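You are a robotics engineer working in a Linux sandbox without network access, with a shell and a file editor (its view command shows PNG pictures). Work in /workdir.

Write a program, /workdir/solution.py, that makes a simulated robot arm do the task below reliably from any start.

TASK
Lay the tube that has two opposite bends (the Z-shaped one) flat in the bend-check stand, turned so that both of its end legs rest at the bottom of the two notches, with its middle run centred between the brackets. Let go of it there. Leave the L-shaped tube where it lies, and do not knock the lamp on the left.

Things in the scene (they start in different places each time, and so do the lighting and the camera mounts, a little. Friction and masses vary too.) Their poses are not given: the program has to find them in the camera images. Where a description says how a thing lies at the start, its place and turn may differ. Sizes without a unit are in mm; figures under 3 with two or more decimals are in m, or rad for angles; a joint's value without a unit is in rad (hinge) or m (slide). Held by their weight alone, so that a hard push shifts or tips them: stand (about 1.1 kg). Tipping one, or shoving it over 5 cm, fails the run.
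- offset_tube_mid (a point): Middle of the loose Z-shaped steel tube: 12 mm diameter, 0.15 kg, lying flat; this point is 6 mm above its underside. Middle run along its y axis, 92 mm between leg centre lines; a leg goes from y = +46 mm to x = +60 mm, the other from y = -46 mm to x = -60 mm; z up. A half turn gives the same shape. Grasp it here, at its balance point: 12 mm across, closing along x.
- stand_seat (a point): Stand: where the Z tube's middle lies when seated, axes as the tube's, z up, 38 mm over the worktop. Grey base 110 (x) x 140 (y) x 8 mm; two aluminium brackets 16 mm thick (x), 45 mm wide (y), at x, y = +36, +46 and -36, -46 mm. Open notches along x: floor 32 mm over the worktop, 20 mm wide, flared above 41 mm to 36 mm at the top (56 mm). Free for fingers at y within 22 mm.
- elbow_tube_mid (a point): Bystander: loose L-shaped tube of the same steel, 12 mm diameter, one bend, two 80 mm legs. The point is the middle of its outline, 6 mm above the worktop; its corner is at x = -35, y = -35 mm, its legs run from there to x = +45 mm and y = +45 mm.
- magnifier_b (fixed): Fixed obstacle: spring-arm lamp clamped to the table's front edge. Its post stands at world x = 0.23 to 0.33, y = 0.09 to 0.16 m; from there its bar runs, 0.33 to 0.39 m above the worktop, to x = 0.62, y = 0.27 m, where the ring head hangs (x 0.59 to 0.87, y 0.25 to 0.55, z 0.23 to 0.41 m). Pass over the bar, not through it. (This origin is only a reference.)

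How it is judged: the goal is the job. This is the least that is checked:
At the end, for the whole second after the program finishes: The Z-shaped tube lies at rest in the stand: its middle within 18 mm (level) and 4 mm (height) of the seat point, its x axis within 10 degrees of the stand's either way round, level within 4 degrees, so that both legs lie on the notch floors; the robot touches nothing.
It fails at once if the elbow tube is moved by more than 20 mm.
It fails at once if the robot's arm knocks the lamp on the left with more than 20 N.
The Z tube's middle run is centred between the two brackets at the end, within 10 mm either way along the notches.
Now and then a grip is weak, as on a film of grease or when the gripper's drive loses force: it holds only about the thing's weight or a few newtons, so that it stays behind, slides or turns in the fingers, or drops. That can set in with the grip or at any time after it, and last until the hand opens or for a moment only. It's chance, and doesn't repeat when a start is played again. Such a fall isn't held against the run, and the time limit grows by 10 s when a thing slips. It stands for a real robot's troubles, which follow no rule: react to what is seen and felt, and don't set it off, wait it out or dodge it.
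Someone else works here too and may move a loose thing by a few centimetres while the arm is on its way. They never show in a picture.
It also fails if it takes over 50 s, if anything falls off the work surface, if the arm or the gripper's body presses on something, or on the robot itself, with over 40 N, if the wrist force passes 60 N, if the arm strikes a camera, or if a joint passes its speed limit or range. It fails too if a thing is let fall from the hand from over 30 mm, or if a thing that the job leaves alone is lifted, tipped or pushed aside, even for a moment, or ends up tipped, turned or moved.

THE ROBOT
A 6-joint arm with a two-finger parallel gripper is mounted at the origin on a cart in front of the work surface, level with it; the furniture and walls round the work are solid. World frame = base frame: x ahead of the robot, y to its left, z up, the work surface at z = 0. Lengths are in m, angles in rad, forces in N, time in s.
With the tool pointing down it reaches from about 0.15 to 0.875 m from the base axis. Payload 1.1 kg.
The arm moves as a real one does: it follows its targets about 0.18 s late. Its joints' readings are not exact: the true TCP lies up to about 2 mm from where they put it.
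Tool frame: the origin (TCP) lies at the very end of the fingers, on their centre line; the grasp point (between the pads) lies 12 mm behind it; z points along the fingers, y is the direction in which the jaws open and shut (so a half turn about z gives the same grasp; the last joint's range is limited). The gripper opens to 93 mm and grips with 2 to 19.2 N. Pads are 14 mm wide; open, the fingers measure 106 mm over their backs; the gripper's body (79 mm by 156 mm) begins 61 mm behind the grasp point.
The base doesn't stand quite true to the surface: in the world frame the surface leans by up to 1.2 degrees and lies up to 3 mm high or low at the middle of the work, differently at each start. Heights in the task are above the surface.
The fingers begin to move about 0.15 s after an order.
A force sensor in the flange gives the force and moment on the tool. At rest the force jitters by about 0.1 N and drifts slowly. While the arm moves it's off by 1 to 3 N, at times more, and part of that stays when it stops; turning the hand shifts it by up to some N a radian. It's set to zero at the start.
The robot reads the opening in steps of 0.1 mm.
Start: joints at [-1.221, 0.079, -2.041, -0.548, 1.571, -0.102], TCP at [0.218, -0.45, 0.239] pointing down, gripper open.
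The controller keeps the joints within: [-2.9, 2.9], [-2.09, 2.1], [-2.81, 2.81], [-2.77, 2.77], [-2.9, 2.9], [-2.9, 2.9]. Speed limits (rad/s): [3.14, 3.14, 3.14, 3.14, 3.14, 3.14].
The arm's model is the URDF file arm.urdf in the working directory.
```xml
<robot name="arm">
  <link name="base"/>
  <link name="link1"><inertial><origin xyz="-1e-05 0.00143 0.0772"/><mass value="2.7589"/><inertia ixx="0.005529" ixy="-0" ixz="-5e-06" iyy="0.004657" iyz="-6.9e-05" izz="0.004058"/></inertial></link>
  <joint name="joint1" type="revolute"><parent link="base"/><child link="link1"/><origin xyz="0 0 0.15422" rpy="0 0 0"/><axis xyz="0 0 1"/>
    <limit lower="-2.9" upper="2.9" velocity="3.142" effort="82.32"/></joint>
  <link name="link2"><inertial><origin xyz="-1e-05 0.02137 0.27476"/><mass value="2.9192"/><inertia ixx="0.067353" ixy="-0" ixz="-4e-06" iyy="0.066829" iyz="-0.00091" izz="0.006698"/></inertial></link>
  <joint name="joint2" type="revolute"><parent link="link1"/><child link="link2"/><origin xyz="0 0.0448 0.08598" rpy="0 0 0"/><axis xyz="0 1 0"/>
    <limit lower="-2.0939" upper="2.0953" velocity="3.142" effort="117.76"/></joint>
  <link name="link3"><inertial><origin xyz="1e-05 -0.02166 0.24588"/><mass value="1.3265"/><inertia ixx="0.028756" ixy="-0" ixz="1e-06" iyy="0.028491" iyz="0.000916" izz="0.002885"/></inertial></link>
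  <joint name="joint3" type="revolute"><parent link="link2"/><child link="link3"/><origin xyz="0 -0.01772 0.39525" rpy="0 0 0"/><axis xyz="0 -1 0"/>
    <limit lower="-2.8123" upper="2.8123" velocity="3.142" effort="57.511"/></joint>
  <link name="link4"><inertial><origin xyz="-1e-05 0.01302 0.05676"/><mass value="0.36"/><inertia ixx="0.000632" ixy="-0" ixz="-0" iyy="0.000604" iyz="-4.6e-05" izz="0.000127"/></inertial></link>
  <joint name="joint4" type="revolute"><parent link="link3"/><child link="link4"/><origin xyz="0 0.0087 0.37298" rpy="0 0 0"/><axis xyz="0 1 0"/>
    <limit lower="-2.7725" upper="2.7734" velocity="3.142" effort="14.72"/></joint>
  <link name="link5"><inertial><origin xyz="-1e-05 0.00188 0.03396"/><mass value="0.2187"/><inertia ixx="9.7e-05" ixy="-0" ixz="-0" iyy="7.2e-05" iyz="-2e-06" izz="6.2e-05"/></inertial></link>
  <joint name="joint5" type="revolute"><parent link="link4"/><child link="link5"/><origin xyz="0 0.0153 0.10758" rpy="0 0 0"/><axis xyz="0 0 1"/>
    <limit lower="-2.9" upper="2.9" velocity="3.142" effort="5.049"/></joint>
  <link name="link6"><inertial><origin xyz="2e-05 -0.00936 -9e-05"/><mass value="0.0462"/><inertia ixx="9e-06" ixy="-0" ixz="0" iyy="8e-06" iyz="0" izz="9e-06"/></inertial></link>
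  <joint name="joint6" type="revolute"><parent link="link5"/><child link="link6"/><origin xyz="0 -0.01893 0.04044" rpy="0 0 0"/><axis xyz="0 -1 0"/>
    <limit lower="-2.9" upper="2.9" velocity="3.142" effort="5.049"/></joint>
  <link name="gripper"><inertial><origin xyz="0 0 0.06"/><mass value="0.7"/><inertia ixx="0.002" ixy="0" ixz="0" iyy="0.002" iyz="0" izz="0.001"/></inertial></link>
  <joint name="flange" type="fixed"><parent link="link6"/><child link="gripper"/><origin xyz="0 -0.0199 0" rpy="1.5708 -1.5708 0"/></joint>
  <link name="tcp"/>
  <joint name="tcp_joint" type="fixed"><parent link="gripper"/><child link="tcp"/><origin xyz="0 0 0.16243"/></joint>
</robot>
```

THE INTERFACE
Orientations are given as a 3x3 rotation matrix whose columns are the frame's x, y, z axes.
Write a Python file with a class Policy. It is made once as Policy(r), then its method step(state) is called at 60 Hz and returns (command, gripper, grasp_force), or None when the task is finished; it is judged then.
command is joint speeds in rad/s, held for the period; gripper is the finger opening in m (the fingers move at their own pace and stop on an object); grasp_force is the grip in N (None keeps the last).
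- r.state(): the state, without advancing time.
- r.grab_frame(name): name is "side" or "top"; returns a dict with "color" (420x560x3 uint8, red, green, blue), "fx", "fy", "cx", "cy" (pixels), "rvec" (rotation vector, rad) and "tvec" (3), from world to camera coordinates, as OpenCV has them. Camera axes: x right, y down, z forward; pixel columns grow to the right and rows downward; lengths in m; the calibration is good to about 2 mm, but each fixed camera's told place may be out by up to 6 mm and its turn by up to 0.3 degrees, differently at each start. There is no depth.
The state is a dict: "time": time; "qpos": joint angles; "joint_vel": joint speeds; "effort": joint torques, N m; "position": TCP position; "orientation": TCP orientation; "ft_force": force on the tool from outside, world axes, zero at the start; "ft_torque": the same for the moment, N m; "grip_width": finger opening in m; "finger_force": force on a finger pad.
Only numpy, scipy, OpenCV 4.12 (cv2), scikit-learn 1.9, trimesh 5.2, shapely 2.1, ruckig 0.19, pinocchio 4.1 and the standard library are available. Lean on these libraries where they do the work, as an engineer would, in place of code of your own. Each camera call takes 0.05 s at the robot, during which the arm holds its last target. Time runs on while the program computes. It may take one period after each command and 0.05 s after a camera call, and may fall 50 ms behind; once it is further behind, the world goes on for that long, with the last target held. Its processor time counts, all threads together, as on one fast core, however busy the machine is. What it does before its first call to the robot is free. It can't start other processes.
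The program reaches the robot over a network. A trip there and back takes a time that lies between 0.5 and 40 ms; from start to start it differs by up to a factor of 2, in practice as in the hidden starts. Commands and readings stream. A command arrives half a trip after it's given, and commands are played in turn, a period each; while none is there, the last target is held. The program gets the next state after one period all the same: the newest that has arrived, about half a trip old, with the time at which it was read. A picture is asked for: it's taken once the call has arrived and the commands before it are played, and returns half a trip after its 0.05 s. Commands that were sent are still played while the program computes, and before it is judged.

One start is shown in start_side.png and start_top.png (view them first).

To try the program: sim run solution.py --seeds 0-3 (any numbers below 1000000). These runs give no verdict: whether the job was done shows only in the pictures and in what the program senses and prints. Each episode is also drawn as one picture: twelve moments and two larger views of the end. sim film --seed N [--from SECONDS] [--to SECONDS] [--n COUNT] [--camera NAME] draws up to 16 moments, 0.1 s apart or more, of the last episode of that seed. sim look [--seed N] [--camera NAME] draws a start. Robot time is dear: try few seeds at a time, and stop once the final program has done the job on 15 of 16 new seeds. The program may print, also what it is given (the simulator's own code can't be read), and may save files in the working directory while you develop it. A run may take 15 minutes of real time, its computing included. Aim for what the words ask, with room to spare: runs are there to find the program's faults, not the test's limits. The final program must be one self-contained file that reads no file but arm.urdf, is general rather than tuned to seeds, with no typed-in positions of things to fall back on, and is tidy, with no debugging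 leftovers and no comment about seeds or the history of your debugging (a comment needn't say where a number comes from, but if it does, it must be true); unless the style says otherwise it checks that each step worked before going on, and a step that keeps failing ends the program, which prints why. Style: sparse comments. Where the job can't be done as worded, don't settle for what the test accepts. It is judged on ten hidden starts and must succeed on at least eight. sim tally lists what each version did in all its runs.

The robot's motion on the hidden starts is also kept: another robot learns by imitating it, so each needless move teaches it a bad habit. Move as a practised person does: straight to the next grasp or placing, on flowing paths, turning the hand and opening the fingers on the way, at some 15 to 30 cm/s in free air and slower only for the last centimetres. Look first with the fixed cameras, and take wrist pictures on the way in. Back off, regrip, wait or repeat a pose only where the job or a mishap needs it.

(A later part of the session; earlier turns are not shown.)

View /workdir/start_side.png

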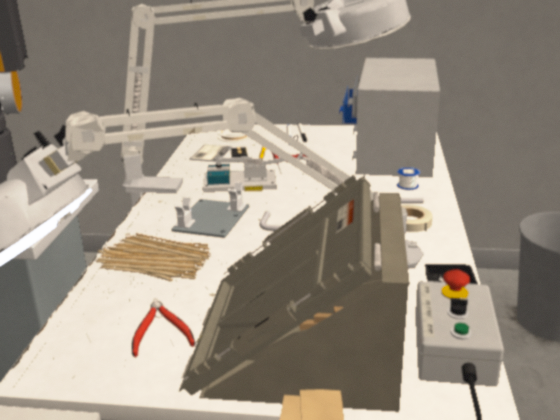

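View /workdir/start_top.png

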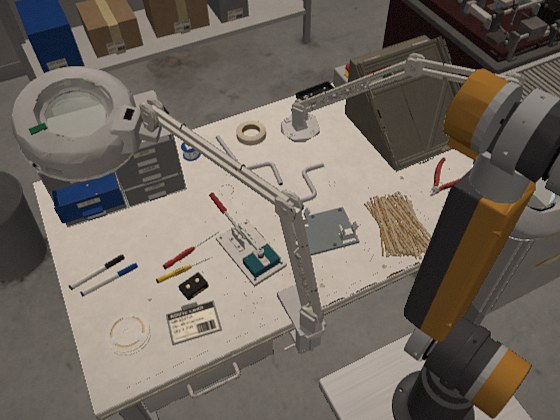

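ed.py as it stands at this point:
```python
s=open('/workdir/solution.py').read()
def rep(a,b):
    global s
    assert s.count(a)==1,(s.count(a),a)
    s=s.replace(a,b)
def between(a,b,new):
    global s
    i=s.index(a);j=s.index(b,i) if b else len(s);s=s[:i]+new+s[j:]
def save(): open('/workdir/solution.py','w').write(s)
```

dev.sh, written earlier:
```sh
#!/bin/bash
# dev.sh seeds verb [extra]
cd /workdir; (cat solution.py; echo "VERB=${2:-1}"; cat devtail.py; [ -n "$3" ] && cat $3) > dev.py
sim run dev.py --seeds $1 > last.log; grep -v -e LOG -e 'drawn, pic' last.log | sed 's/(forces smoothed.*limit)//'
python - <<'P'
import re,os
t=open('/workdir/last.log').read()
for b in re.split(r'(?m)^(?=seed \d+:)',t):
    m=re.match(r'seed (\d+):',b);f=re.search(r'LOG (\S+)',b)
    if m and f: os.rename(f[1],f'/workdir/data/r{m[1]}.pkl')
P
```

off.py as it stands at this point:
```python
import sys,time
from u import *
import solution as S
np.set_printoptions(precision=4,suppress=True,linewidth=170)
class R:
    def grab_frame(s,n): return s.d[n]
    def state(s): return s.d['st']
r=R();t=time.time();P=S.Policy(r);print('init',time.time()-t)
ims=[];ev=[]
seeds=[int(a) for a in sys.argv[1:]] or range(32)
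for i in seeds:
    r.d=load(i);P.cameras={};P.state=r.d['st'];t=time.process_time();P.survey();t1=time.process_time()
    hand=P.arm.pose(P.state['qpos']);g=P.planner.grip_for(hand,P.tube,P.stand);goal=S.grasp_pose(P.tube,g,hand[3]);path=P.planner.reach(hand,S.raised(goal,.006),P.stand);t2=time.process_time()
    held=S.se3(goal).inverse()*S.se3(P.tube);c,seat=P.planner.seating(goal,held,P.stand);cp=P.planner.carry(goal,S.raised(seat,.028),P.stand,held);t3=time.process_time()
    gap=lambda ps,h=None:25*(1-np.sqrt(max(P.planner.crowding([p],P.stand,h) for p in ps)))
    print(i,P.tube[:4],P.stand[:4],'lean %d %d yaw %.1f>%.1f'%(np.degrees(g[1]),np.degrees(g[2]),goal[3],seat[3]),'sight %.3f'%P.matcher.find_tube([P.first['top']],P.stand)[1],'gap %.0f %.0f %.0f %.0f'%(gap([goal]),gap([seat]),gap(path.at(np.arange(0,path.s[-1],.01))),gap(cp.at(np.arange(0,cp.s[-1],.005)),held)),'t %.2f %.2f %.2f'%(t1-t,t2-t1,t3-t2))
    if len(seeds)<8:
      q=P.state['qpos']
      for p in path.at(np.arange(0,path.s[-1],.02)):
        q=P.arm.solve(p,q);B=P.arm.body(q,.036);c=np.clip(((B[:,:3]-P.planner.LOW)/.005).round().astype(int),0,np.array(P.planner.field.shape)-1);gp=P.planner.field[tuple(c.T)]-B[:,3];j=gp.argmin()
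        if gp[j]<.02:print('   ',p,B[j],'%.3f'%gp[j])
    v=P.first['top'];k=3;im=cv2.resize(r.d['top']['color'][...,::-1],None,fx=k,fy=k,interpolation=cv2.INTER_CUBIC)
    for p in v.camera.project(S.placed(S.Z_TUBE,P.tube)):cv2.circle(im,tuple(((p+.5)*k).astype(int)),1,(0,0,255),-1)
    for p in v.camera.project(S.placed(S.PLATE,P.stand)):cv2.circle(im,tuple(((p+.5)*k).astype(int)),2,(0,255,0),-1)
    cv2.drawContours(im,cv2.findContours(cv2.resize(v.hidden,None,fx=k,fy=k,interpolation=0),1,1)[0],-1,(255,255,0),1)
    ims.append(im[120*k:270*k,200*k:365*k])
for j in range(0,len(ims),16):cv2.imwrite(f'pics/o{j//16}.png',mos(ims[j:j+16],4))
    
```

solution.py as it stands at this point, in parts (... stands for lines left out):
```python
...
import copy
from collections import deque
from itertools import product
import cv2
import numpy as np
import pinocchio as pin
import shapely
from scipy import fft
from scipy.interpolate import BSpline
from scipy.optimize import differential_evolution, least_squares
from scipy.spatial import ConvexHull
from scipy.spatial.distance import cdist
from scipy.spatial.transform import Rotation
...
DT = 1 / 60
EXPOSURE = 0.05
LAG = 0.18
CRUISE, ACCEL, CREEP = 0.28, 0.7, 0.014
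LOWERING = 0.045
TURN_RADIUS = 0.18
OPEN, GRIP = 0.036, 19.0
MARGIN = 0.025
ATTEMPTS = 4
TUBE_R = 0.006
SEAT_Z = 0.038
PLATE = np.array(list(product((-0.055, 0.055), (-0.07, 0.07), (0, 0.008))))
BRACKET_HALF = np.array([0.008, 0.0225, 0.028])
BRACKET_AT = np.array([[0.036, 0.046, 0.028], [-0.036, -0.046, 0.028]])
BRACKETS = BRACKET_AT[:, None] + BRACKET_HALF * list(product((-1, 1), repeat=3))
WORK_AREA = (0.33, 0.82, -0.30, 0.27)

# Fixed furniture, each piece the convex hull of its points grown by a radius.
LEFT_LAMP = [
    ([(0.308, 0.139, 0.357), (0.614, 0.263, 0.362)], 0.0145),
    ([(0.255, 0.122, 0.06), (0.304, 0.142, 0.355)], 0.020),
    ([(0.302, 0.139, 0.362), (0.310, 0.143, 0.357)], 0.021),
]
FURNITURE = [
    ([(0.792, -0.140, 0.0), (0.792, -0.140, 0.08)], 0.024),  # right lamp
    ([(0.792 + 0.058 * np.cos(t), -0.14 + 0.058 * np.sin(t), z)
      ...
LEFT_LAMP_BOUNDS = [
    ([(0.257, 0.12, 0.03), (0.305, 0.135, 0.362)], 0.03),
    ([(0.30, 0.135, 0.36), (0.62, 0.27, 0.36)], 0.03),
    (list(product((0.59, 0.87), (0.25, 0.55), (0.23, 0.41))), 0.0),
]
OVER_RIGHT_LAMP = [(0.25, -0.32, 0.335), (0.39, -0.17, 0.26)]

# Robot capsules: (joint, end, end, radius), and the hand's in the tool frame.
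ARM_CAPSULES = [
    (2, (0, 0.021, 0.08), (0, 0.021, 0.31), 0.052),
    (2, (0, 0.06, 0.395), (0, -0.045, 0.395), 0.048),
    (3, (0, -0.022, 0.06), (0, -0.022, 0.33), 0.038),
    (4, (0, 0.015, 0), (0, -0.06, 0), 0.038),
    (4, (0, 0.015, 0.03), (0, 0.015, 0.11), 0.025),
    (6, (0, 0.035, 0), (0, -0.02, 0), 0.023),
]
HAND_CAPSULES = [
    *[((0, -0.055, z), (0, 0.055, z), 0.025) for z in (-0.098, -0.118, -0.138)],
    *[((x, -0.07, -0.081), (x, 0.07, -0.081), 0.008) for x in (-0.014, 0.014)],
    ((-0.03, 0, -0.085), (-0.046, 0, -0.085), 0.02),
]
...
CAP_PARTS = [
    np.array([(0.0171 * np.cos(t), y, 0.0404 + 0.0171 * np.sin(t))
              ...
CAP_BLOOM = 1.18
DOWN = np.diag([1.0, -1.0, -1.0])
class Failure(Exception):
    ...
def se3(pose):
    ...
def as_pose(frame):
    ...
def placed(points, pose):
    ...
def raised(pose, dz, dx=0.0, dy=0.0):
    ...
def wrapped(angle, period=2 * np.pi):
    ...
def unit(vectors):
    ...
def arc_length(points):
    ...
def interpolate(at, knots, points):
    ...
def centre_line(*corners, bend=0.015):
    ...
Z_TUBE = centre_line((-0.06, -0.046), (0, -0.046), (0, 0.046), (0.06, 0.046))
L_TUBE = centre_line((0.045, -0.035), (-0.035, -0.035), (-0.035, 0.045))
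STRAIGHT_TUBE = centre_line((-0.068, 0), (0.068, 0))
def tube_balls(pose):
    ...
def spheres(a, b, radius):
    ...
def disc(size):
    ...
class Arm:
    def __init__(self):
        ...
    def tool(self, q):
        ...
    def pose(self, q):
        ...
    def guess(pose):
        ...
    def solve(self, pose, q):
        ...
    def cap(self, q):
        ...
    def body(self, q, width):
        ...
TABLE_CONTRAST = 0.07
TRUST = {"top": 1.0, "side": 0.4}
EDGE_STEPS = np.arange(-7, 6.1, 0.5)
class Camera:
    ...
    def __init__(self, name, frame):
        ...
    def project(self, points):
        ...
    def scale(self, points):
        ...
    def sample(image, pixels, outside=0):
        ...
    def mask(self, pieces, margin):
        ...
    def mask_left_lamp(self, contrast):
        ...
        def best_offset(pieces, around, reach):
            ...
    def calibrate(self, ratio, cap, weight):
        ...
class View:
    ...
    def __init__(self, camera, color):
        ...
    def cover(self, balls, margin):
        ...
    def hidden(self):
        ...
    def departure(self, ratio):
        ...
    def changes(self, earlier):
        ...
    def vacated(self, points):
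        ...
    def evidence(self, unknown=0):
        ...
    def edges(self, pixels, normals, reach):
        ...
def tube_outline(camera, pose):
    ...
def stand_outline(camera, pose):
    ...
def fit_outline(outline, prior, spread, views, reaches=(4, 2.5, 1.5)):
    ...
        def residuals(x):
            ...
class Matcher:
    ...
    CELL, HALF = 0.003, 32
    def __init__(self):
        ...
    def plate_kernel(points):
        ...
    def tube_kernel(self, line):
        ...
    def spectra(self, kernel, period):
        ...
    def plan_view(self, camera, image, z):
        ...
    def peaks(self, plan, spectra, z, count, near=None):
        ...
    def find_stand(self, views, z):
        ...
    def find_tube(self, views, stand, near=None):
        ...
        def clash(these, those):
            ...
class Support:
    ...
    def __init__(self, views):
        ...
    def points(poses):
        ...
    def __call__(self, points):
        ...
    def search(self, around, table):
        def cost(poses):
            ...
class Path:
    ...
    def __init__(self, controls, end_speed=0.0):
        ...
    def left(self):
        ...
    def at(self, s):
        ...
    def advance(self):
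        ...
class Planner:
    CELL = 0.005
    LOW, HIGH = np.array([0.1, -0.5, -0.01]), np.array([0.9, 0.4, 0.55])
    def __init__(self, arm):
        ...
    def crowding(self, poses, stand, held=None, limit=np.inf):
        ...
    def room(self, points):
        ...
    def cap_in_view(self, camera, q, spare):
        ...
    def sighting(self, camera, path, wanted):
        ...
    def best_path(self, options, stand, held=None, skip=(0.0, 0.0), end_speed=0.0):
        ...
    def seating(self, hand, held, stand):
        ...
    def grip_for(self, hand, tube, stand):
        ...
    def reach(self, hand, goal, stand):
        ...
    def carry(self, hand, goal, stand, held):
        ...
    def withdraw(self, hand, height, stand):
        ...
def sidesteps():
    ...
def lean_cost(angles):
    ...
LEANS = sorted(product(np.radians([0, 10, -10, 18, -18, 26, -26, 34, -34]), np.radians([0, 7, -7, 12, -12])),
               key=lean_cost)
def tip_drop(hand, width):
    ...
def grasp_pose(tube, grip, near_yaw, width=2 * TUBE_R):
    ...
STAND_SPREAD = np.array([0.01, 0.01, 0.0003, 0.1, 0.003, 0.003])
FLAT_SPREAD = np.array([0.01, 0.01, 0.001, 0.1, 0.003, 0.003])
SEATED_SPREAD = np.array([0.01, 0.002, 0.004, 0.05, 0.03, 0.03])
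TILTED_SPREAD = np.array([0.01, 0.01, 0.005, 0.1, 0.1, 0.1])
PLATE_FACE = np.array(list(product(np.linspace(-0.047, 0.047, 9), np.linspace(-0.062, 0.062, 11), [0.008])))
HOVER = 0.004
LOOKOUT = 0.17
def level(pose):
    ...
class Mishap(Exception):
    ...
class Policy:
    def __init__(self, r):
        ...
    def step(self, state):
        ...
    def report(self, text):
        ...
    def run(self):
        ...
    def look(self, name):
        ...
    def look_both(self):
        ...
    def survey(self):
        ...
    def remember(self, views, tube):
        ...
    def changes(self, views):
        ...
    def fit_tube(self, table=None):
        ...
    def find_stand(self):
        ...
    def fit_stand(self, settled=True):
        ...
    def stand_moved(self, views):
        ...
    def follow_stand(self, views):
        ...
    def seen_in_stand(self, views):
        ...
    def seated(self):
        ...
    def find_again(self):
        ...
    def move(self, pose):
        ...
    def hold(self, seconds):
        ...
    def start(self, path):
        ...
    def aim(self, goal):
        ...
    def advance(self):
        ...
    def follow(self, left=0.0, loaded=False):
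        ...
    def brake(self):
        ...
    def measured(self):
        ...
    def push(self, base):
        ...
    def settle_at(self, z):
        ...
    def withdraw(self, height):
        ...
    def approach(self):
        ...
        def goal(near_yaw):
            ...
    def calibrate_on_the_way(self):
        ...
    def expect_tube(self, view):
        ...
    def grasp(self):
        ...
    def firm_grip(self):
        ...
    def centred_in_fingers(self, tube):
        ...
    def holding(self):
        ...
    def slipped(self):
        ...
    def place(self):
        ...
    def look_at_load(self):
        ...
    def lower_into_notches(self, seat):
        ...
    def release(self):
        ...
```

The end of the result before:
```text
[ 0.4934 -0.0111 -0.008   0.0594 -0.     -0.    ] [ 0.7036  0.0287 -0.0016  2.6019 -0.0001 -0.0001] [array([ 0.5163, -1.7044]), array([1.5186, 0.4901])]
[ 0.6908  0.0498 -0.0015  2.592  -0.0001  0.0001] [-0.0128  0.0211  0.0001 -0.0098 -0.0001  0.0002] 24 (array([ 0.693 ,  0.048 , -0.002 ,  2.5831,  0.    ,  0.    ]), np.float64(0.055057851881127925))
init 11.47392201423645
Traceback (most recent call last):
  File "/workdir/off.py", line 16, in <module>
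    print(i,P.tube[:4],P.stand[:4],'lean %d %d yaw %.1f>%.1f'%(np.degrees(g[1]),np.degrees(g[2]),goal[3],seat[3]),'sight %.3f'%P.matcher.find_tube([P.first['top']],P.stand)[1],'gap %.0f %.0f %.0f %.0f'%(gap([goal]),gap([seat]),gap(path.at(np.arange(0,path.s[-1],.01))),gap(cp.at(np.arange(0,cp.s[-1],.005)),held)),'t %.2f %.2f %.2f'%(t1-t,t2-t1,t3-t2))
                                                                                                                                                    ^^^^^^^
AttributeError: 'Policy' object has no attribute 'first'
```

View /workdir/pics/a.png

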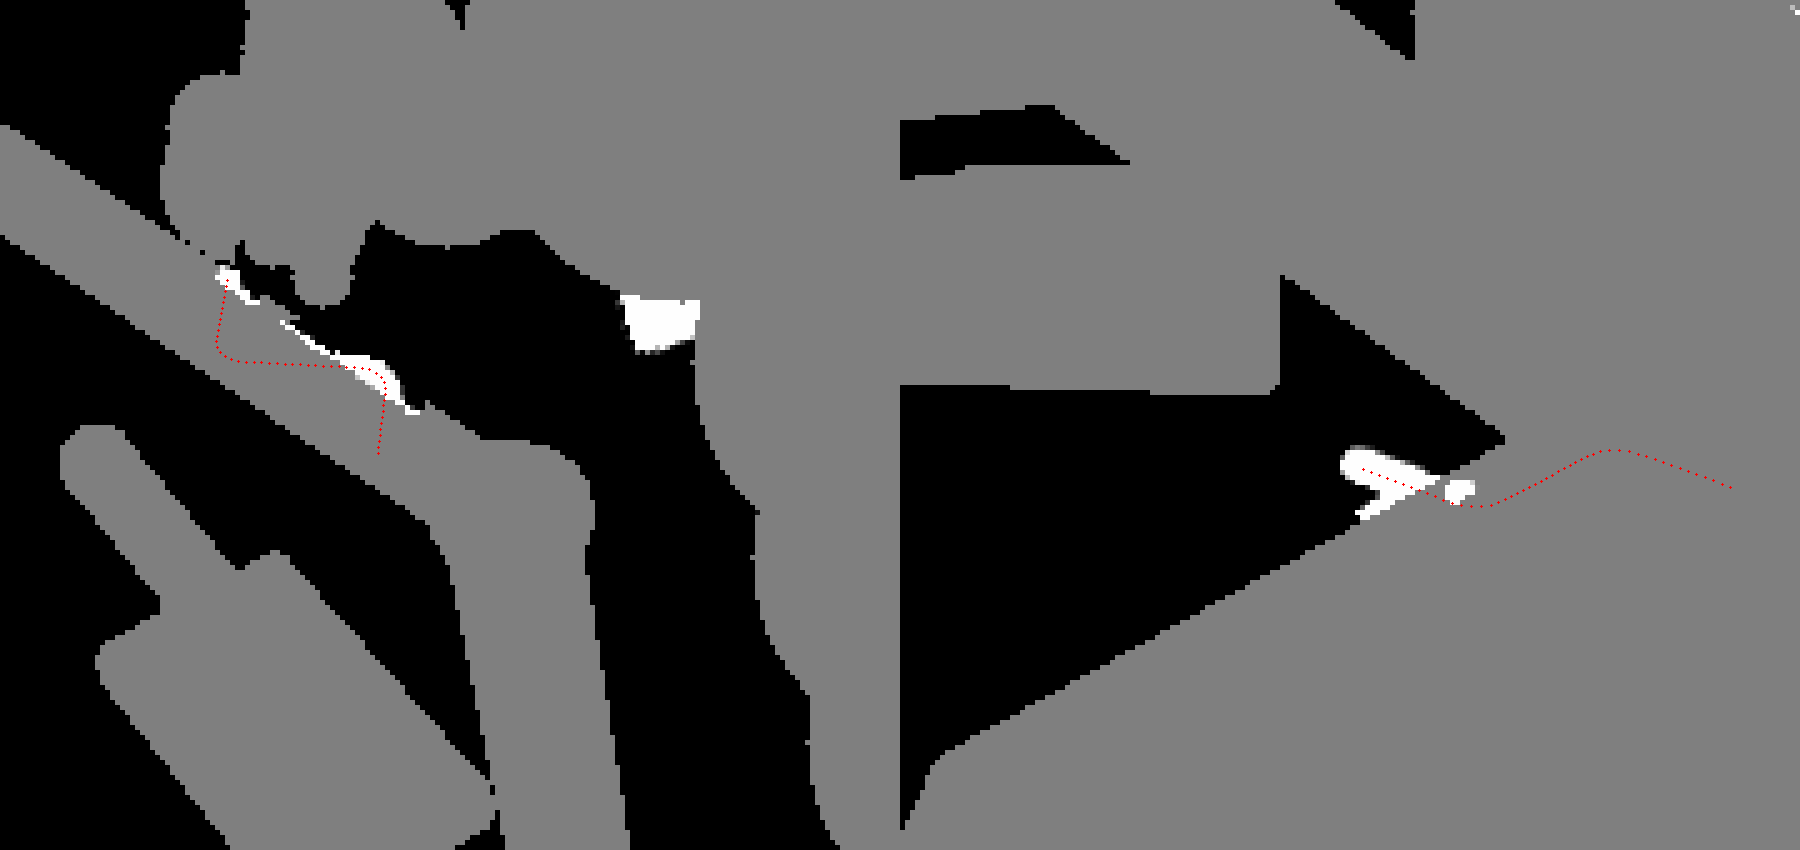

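```bash
cd /workdir; python - <<'E'
from ed import *
rep('''    (3, (0, -0.022, 0.06)''','''    (2, (0, 0.075, 0.35), (0, 0.04, 0.35), 0.028),
    (3, (0, -0.022, 0.06)''')
rep("0.362)], 0.0145)","0.362)], 0.015)")
save()
E
sed -i "s/P.first\['top'\]/P.stand_views[0]/g" off.py; OMP_NUM_THREADS=1 python off.py 2 30 14 28 13 23 9 22 11| grep -v '^  '; ./dev.sh 2-3 1;./dev.sh 30 1; ./dev.sh 6-14 0
```

```text
init 15.871476888656616
2 [0.6592 0.1849 0.006  0.1853] [ 0.531  -0.084   0.      2.8623] lean 26 0 yaw -1.4>-1.9 sight 0.154 gap 7 13 -6 9 t 0.38 0.24 0.12
30 [ 0.651  -0.2006  0.006   1.7191] [ 0.411  -0.006   0.      0.0698] lean -18 -12 yaw 0.1>1.6 sight 0.193 gap 20 18 13 9 t 0.56 0.17 0.05
14 [ 0.6098 -0.1764  0.006   2.0195] [ 0.465  -0.03    0.      0.2793] lean -18 0 yaw 0.4>1.8 sight 0.195 gap 18 20 20 11 t 0.25 0.10 0.02
28 [0.6908 0.1558 0.006  2.8046] [0.453  0.018  0.     2.8623] lean 0 7 yaw 1.2>1.3 sight 0.164 gap 17 25 20 17 t 0.30 0.06 0.05
13 [0.6742 0.1326 0.006  1.6242] [ 0.57  -0.096  0.     3.002] lean 0 0 yaw 0.1>1.4 sight 0.122 gap 16 25 23 11 t 0.31 0.03 0.09
23 [ 0.6962 -0.1104  0.006   0.3037] [ 0.564  -0.078   0.      0.0698] lean -10 0 yaw -1.3>-1.5 sight 0.193 gap 23 25 23 14 t 0.28 0.03 0.01
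9 [ 0.5894 -0.17    0.006   2.9192] [ 0.546  -0.024   0.      0.2793] lean 0 0 yaw -1.8>-1.3 sight 0.194 gap 25 25 22 15 t 0.25 0.05 0.02
22 [ 0.6154 -0.1714  0.006   1.3552] [ 0.45   -0.012   0.      0.1396] lean -10 0 yaw -0.2>-1.4 sight 0.194 gap 25 25 25 16 t 0.37 0.03 0.02
11 [ 0.6241 -0.1247  0.006   2.4945] [ 0.456  -0.045   0.      2.8623] lean 0 0 yaw -2.2>-1.9 sight 0.191 gap 22 25 22 12 t 0.30 0.06 0.01
seed 2: ran (13.66 s, 3.02 s of it while the program computed)
  peaks : {'wrist_N': 10.16, 'joint_speed': 0.36}; upsets: ['offset_tube was moved 19 mm at 5.7 s']
  printed:
    0.00 look top [0. 0. 0.]
    0.00 look side [0. 0. 0.]
          edges tube_outline 59
    0.00 tube [0.6592 0.1849 0.006  0.1853 0.     0.0001]
    5.88 look top [-0.224  -2.1753  0.3606]
    6.11 look side [-1.4843 -2.1317  0.4293]
          edges stand_outline 65
    6.19 stand [ 0.5335 -0.0814 -0.006   2.8489 -0.      0.    ]
          edges tube_outline 63
    6.21 tube [ 0.6538  0.1869  0.0043  0.1801  0.0003 -0.0001]
    6.4 s: the tube has been moved
    6.39 look top [-0.1299 -2.2551  1.0458]
    6.39 look side [-0.9955 -2.692   1.336 ]
          edges tube_outline 62
    6.39 tube [0.6726 0.1924 0.0026 0.1757 0.0001 0.0001]
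    final [-0.0542 -0.3022  0.0086 -2.6733  0.0001  0.0001] False
    7.58 look top [-0.1739 -2.3465  1.5913]
    8.46 look top [-0.4517 -2.2607  2.5909]
    8.46 look side [-0.8442 -2.4627  2.3354]
          edges stand_outline 67
    8.46 stand [ 0.5331 -0.0823 -0.0063  2.8557 -0.      0.    ]
          edges tube_outline 59
    8.46 tube [ 0.6684  0.1924  0.0072  0.1715 -0.0001  0.0003]
    8.65 held [-0.0003 -0.005  -0.0021  1.566  -0.2068 -0.313   0.0105]
    10.13 look side [-0.4785 -2.3642  2.7714]
    above 0.0020 [0. 0.]
    12.23 look top [-0.4681 -2.0382  3.451 ]
    12.23 look side [-0.4339 -1.9445  3.7305]
          edges stand_outline 55
    12.23 stand [ 0.5333 -0.0818 -0.0057  2.8613 -0.      0.    ]
          edges tube_outline 158
    final [-0.002   0.0012  0.0383 -0.0402  0.0149  0.0012] True
    12.2 s: the tube lies in the stand
seed 3: ran (11.43 s, 1.36 s of it while the program computed)
  peaks : {'wrist_N': 20.15, 'joint_speed': 0.38}; upsets: ['offset_tube was moved 25 mm at 3.5 s']
  printed:
    0.00 look top [0. 0. 0.]
    0.00 look side [0. 0. 0.]
          edges tube_outline 34
    0.00 tube [ 0.702   0.0276  0.006   2.5984  0.     -0.0001]
    4.14 look top [ 1.1987 -1.5254  0.3507]
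    4.42 look side [0.8599 1.5993 0.3859]
          edges stand_outline 82
    4.51 stand [ 0.4942 -0.009  -0.0066  0.0563 -0.     -0.    ]
          edges tube_outline 36
    4.53 tube [ 0.7038  0.0306 -0.0001  2.5993 -0.0001 -0.0001]
    4.7 s: the tube has been moved
    4.69 look top [ 0.54   -1.8836  1.0759]
    4.69 look side [1.1251 0.8296 1.2724]
          edges tube_outline 26
    4.69 tube [ 0.6894  0.0506 -0.0002  2.5944 -0.0001  0.0001]
    final [ 0.1983  0.0485  0.0063  2.5382 -0.0001  0.0001] False
    5.82 look top [ 0.6455 -1.7199  1.7976]
    6.53 look top [ 0.574  -1.5896  2.7962]
    6.53 look side [1.2031 1.1312 2.272 ]
          edges stand_outline 83
    6.53 stand [ 0.4937 -0.0104 -0.007   0.0559 -0.     -0.    ]
          edges tube_outline 24
    6.53 tube [ 0.6802  0.0497  0.0062  2.6718  0.0002 -0.0005]
    6.72 held [ 0.0055 -0.0075  0.006  -1.4928 -0.0006 -0.0004  0.0111]
    7.97 look side [1.5282 1.3009 2.7517]
    above 0.0028 [ 0.0001 -0.0023]
    10.01 look top [ 0.5738 -1.3644  3.6617]
    10.01 look side [1.5961 1.6365 3.7068]
          edges stand_outline 67
    10.01 stand [ 0.493  -0.006  -0.0069  0.0688 -0.     -0.    ]
          edges tube_outline 72
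    final [ 0.0011  0.0012  0.0372  0.0011 -0.0079 -0.0229] True
    10.0 s: the tube lies in the stand
2 run
seed 30: ran (10.53 s, 0.28 s of it while the program computed)
  peaks : {'wrist_N': 10.08, 'joint_speed': 0.37}
  printed:
    0.00 look top [0. 0. 0.]
    0.00 look side [0. 0. 0.]
          edges tube_outline 94
    0.00 tube [ 0.651  -0.2006  0.006   1.7191  0.0003 -0.0004]
    2.42 look top [2.334  2.9275 0.4312]
    3.12 look side [0. 0. 0.]
          edges stand_outline 87
    3.20 stand [ 0.423  -0.0048 -0.0004  0.0687  0.      0.    ]
          edges tube_outline 94
    3.22 tube [ 0.6638 -0.2006  0.0057  1.7278  0.0006 -0.001 ]
    3.50 look top [2.334  2.9275 0.4312]
    4.58 look top [2.334  2.9275 0.4312]
    4.58 look side [0. 0. 0.]
          edges stand_outline 87
    4.58 stand [ 0.423  -0.0048 -0.0004  0.0681  0.      0.    ]
          edges tube_outline 93
    4.58 tube [ 0.6623 -0.1995  0.0075  1.7271  0.001  -0.0016]
    4.78 held [-0.0024  0.0019  0.0006  1.5698 -0.2106  0.3149  0.0107]
    6.59 look side [ 1.1514 -1.4325  0.6467]
    above -0.0033 [0. 0.]
    9.06 look top [1.8045 3.7107 1.2982]
    9.06 look side [ 0.7644 -0.8633  1.5996]
          edges stand_outline 73
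    9.06 stand [ 0.4234 -0.0126  0.0015  0.0737 -0.     -0.    ]
          edges tube_outline 83
    final [ 0.0008  0.0024  0.0366  0.0103 -0.0407 -0.0007] True
    9.1 s: the tube lies in the stand
1 run
seed 6: ran (9.56 s, 0.48 s of it while the program computed)
  peaks : {'wrist_N': 17.22, 'joint_speed': 0.43}
  printed:
    above 0.0014 [0. 0.]
    final [ 0.     -0.0028  0.0366  0.0028  0.0206 -0.0246] True
    8.1 s: the tube lies in the stand
seed 7: ran (10.5 s, 0.22 s of it while the program computed)
  peaks : {'wrist_N': 17.7, 'joint_speed': 0.2}
  printed:
    above -0.0007 [0. 0.]
    final [-0.0015 -0.0007  0.0371  0.0057  0.0059 -0.0051] True
    9.0 s: the tube lies in the stand
seed 8: ran (9.65 s, 0.38 s of it while the program computed)
  peaks : {'wrist_N': 18.82, 'joint_speed': 0.43}; upsets: ['offset_tube was moved 16 mm at 2.6 s']
  printed:
    3.3 s: the tube has been moved
    final [ 0.1287 -0.1226  0.0031  1.1345 -0.0002  0.0001] False
    above 0.0041 [0. 0.]
    final [ 0.0001 -0.0009  0.0379 -0.023  -0.0284  0.0178] True
    8.2 s: the tube lies in the stand
seed 9: ran (9.66 s, 0.4 s of it while the program computed)
  peaks : {'wrist_N': 19.15, 'joint_speed': 0.34}; upsets: ['offset_tube was moved 22 mm at 2.5 s']
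  printed:
    3.2 s: the tube has been moved
    final [-0.011  -0.1601  0.007   2.7319 -0.0003  0.0001] False
    above 0.0025 [0. 0.]
    final [-0.0007 -0.0007  0.0387 -0.0193  0.0086 -0.0065] True
    8.2 s: the tube lies in the stand
seed 10: ran (10.94 s, 0.89 s of it while the program computed)
  peaks : {'wrist_N': 13.68, 'joint_speed': 0.39}
  printed:
    above 0.0014 [0. 0.]
    final [-0.001  -0.0031  0.036  -0.0133 -0.0072 -0.0011] True
    9.5 s: the tube lies in the stand
seed 11: ran (12.07 s, 0.42 s of it while the program computed)
  peaks : {'wrist_N': 15.59, 'joint_speed': 0.45}
  printed:
    4.9 s: the stand has been moved
    7.1 s: the stand has been moved
    8.1 s: the stand has been moved
    9.3 s: the stand has been moved
    10.4 s: the stand has been moved
    Stopped: the tube does not go into the notches.
seed 12: ran (9.24 s, 0.13 s of it while the program computed)
  peaks : {'wrist_N': 20.4, 'joint_speed': 0.31}
  printed:
    above -0.0011 [0. 0.]
    final [ 0.0012 -0.0003  0.0373  0.0019 -0.0059  0.0143] True
    7.8 s: the tube lies in the stand
seed 13: ran (10.89 s, 0.42 s of it while the program computed)
  peaks : {'wrist_N': 11.33, 'joint_speed': 0.44}; upsets: ['offset_tube was moved 32 mm at 2.9 s']
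  printed:
    4.0 s: the tube has been moved
    final [-0.046  -0.2089  0.0062 -1.3627 -0.0003  0.0005] False
    above 0.0039 [0. 0.]
    final [ 0.0004 -0.0012  0.0394  0.007  -0.0139  0.0061] True
    9.5 s: the tube lies in the stand
seed 14: ran (18.45 s, 1.36 s of it while the program computed)
  peaks : {'wrist_N': 15.08, 'joint_speed': 0.38}
  printed:
    4.9 s: the fingers came down on something
    final [ 0.1031 -0.1849  0.006   1.7859  0.0002 -0.0005] False
    9.7 s: the tube slipped from the fingers
    final [ 0.0836 -0.1582  0.0109  2.117  -0.0002  0.0003] False
    above 0.0022 [0. 0.]
    final [ 0.0015 -0.0056  0.0394  0.012  -0.0189 -0.0246] True
    17.0 s: the tube lies in the stand
9 run
```

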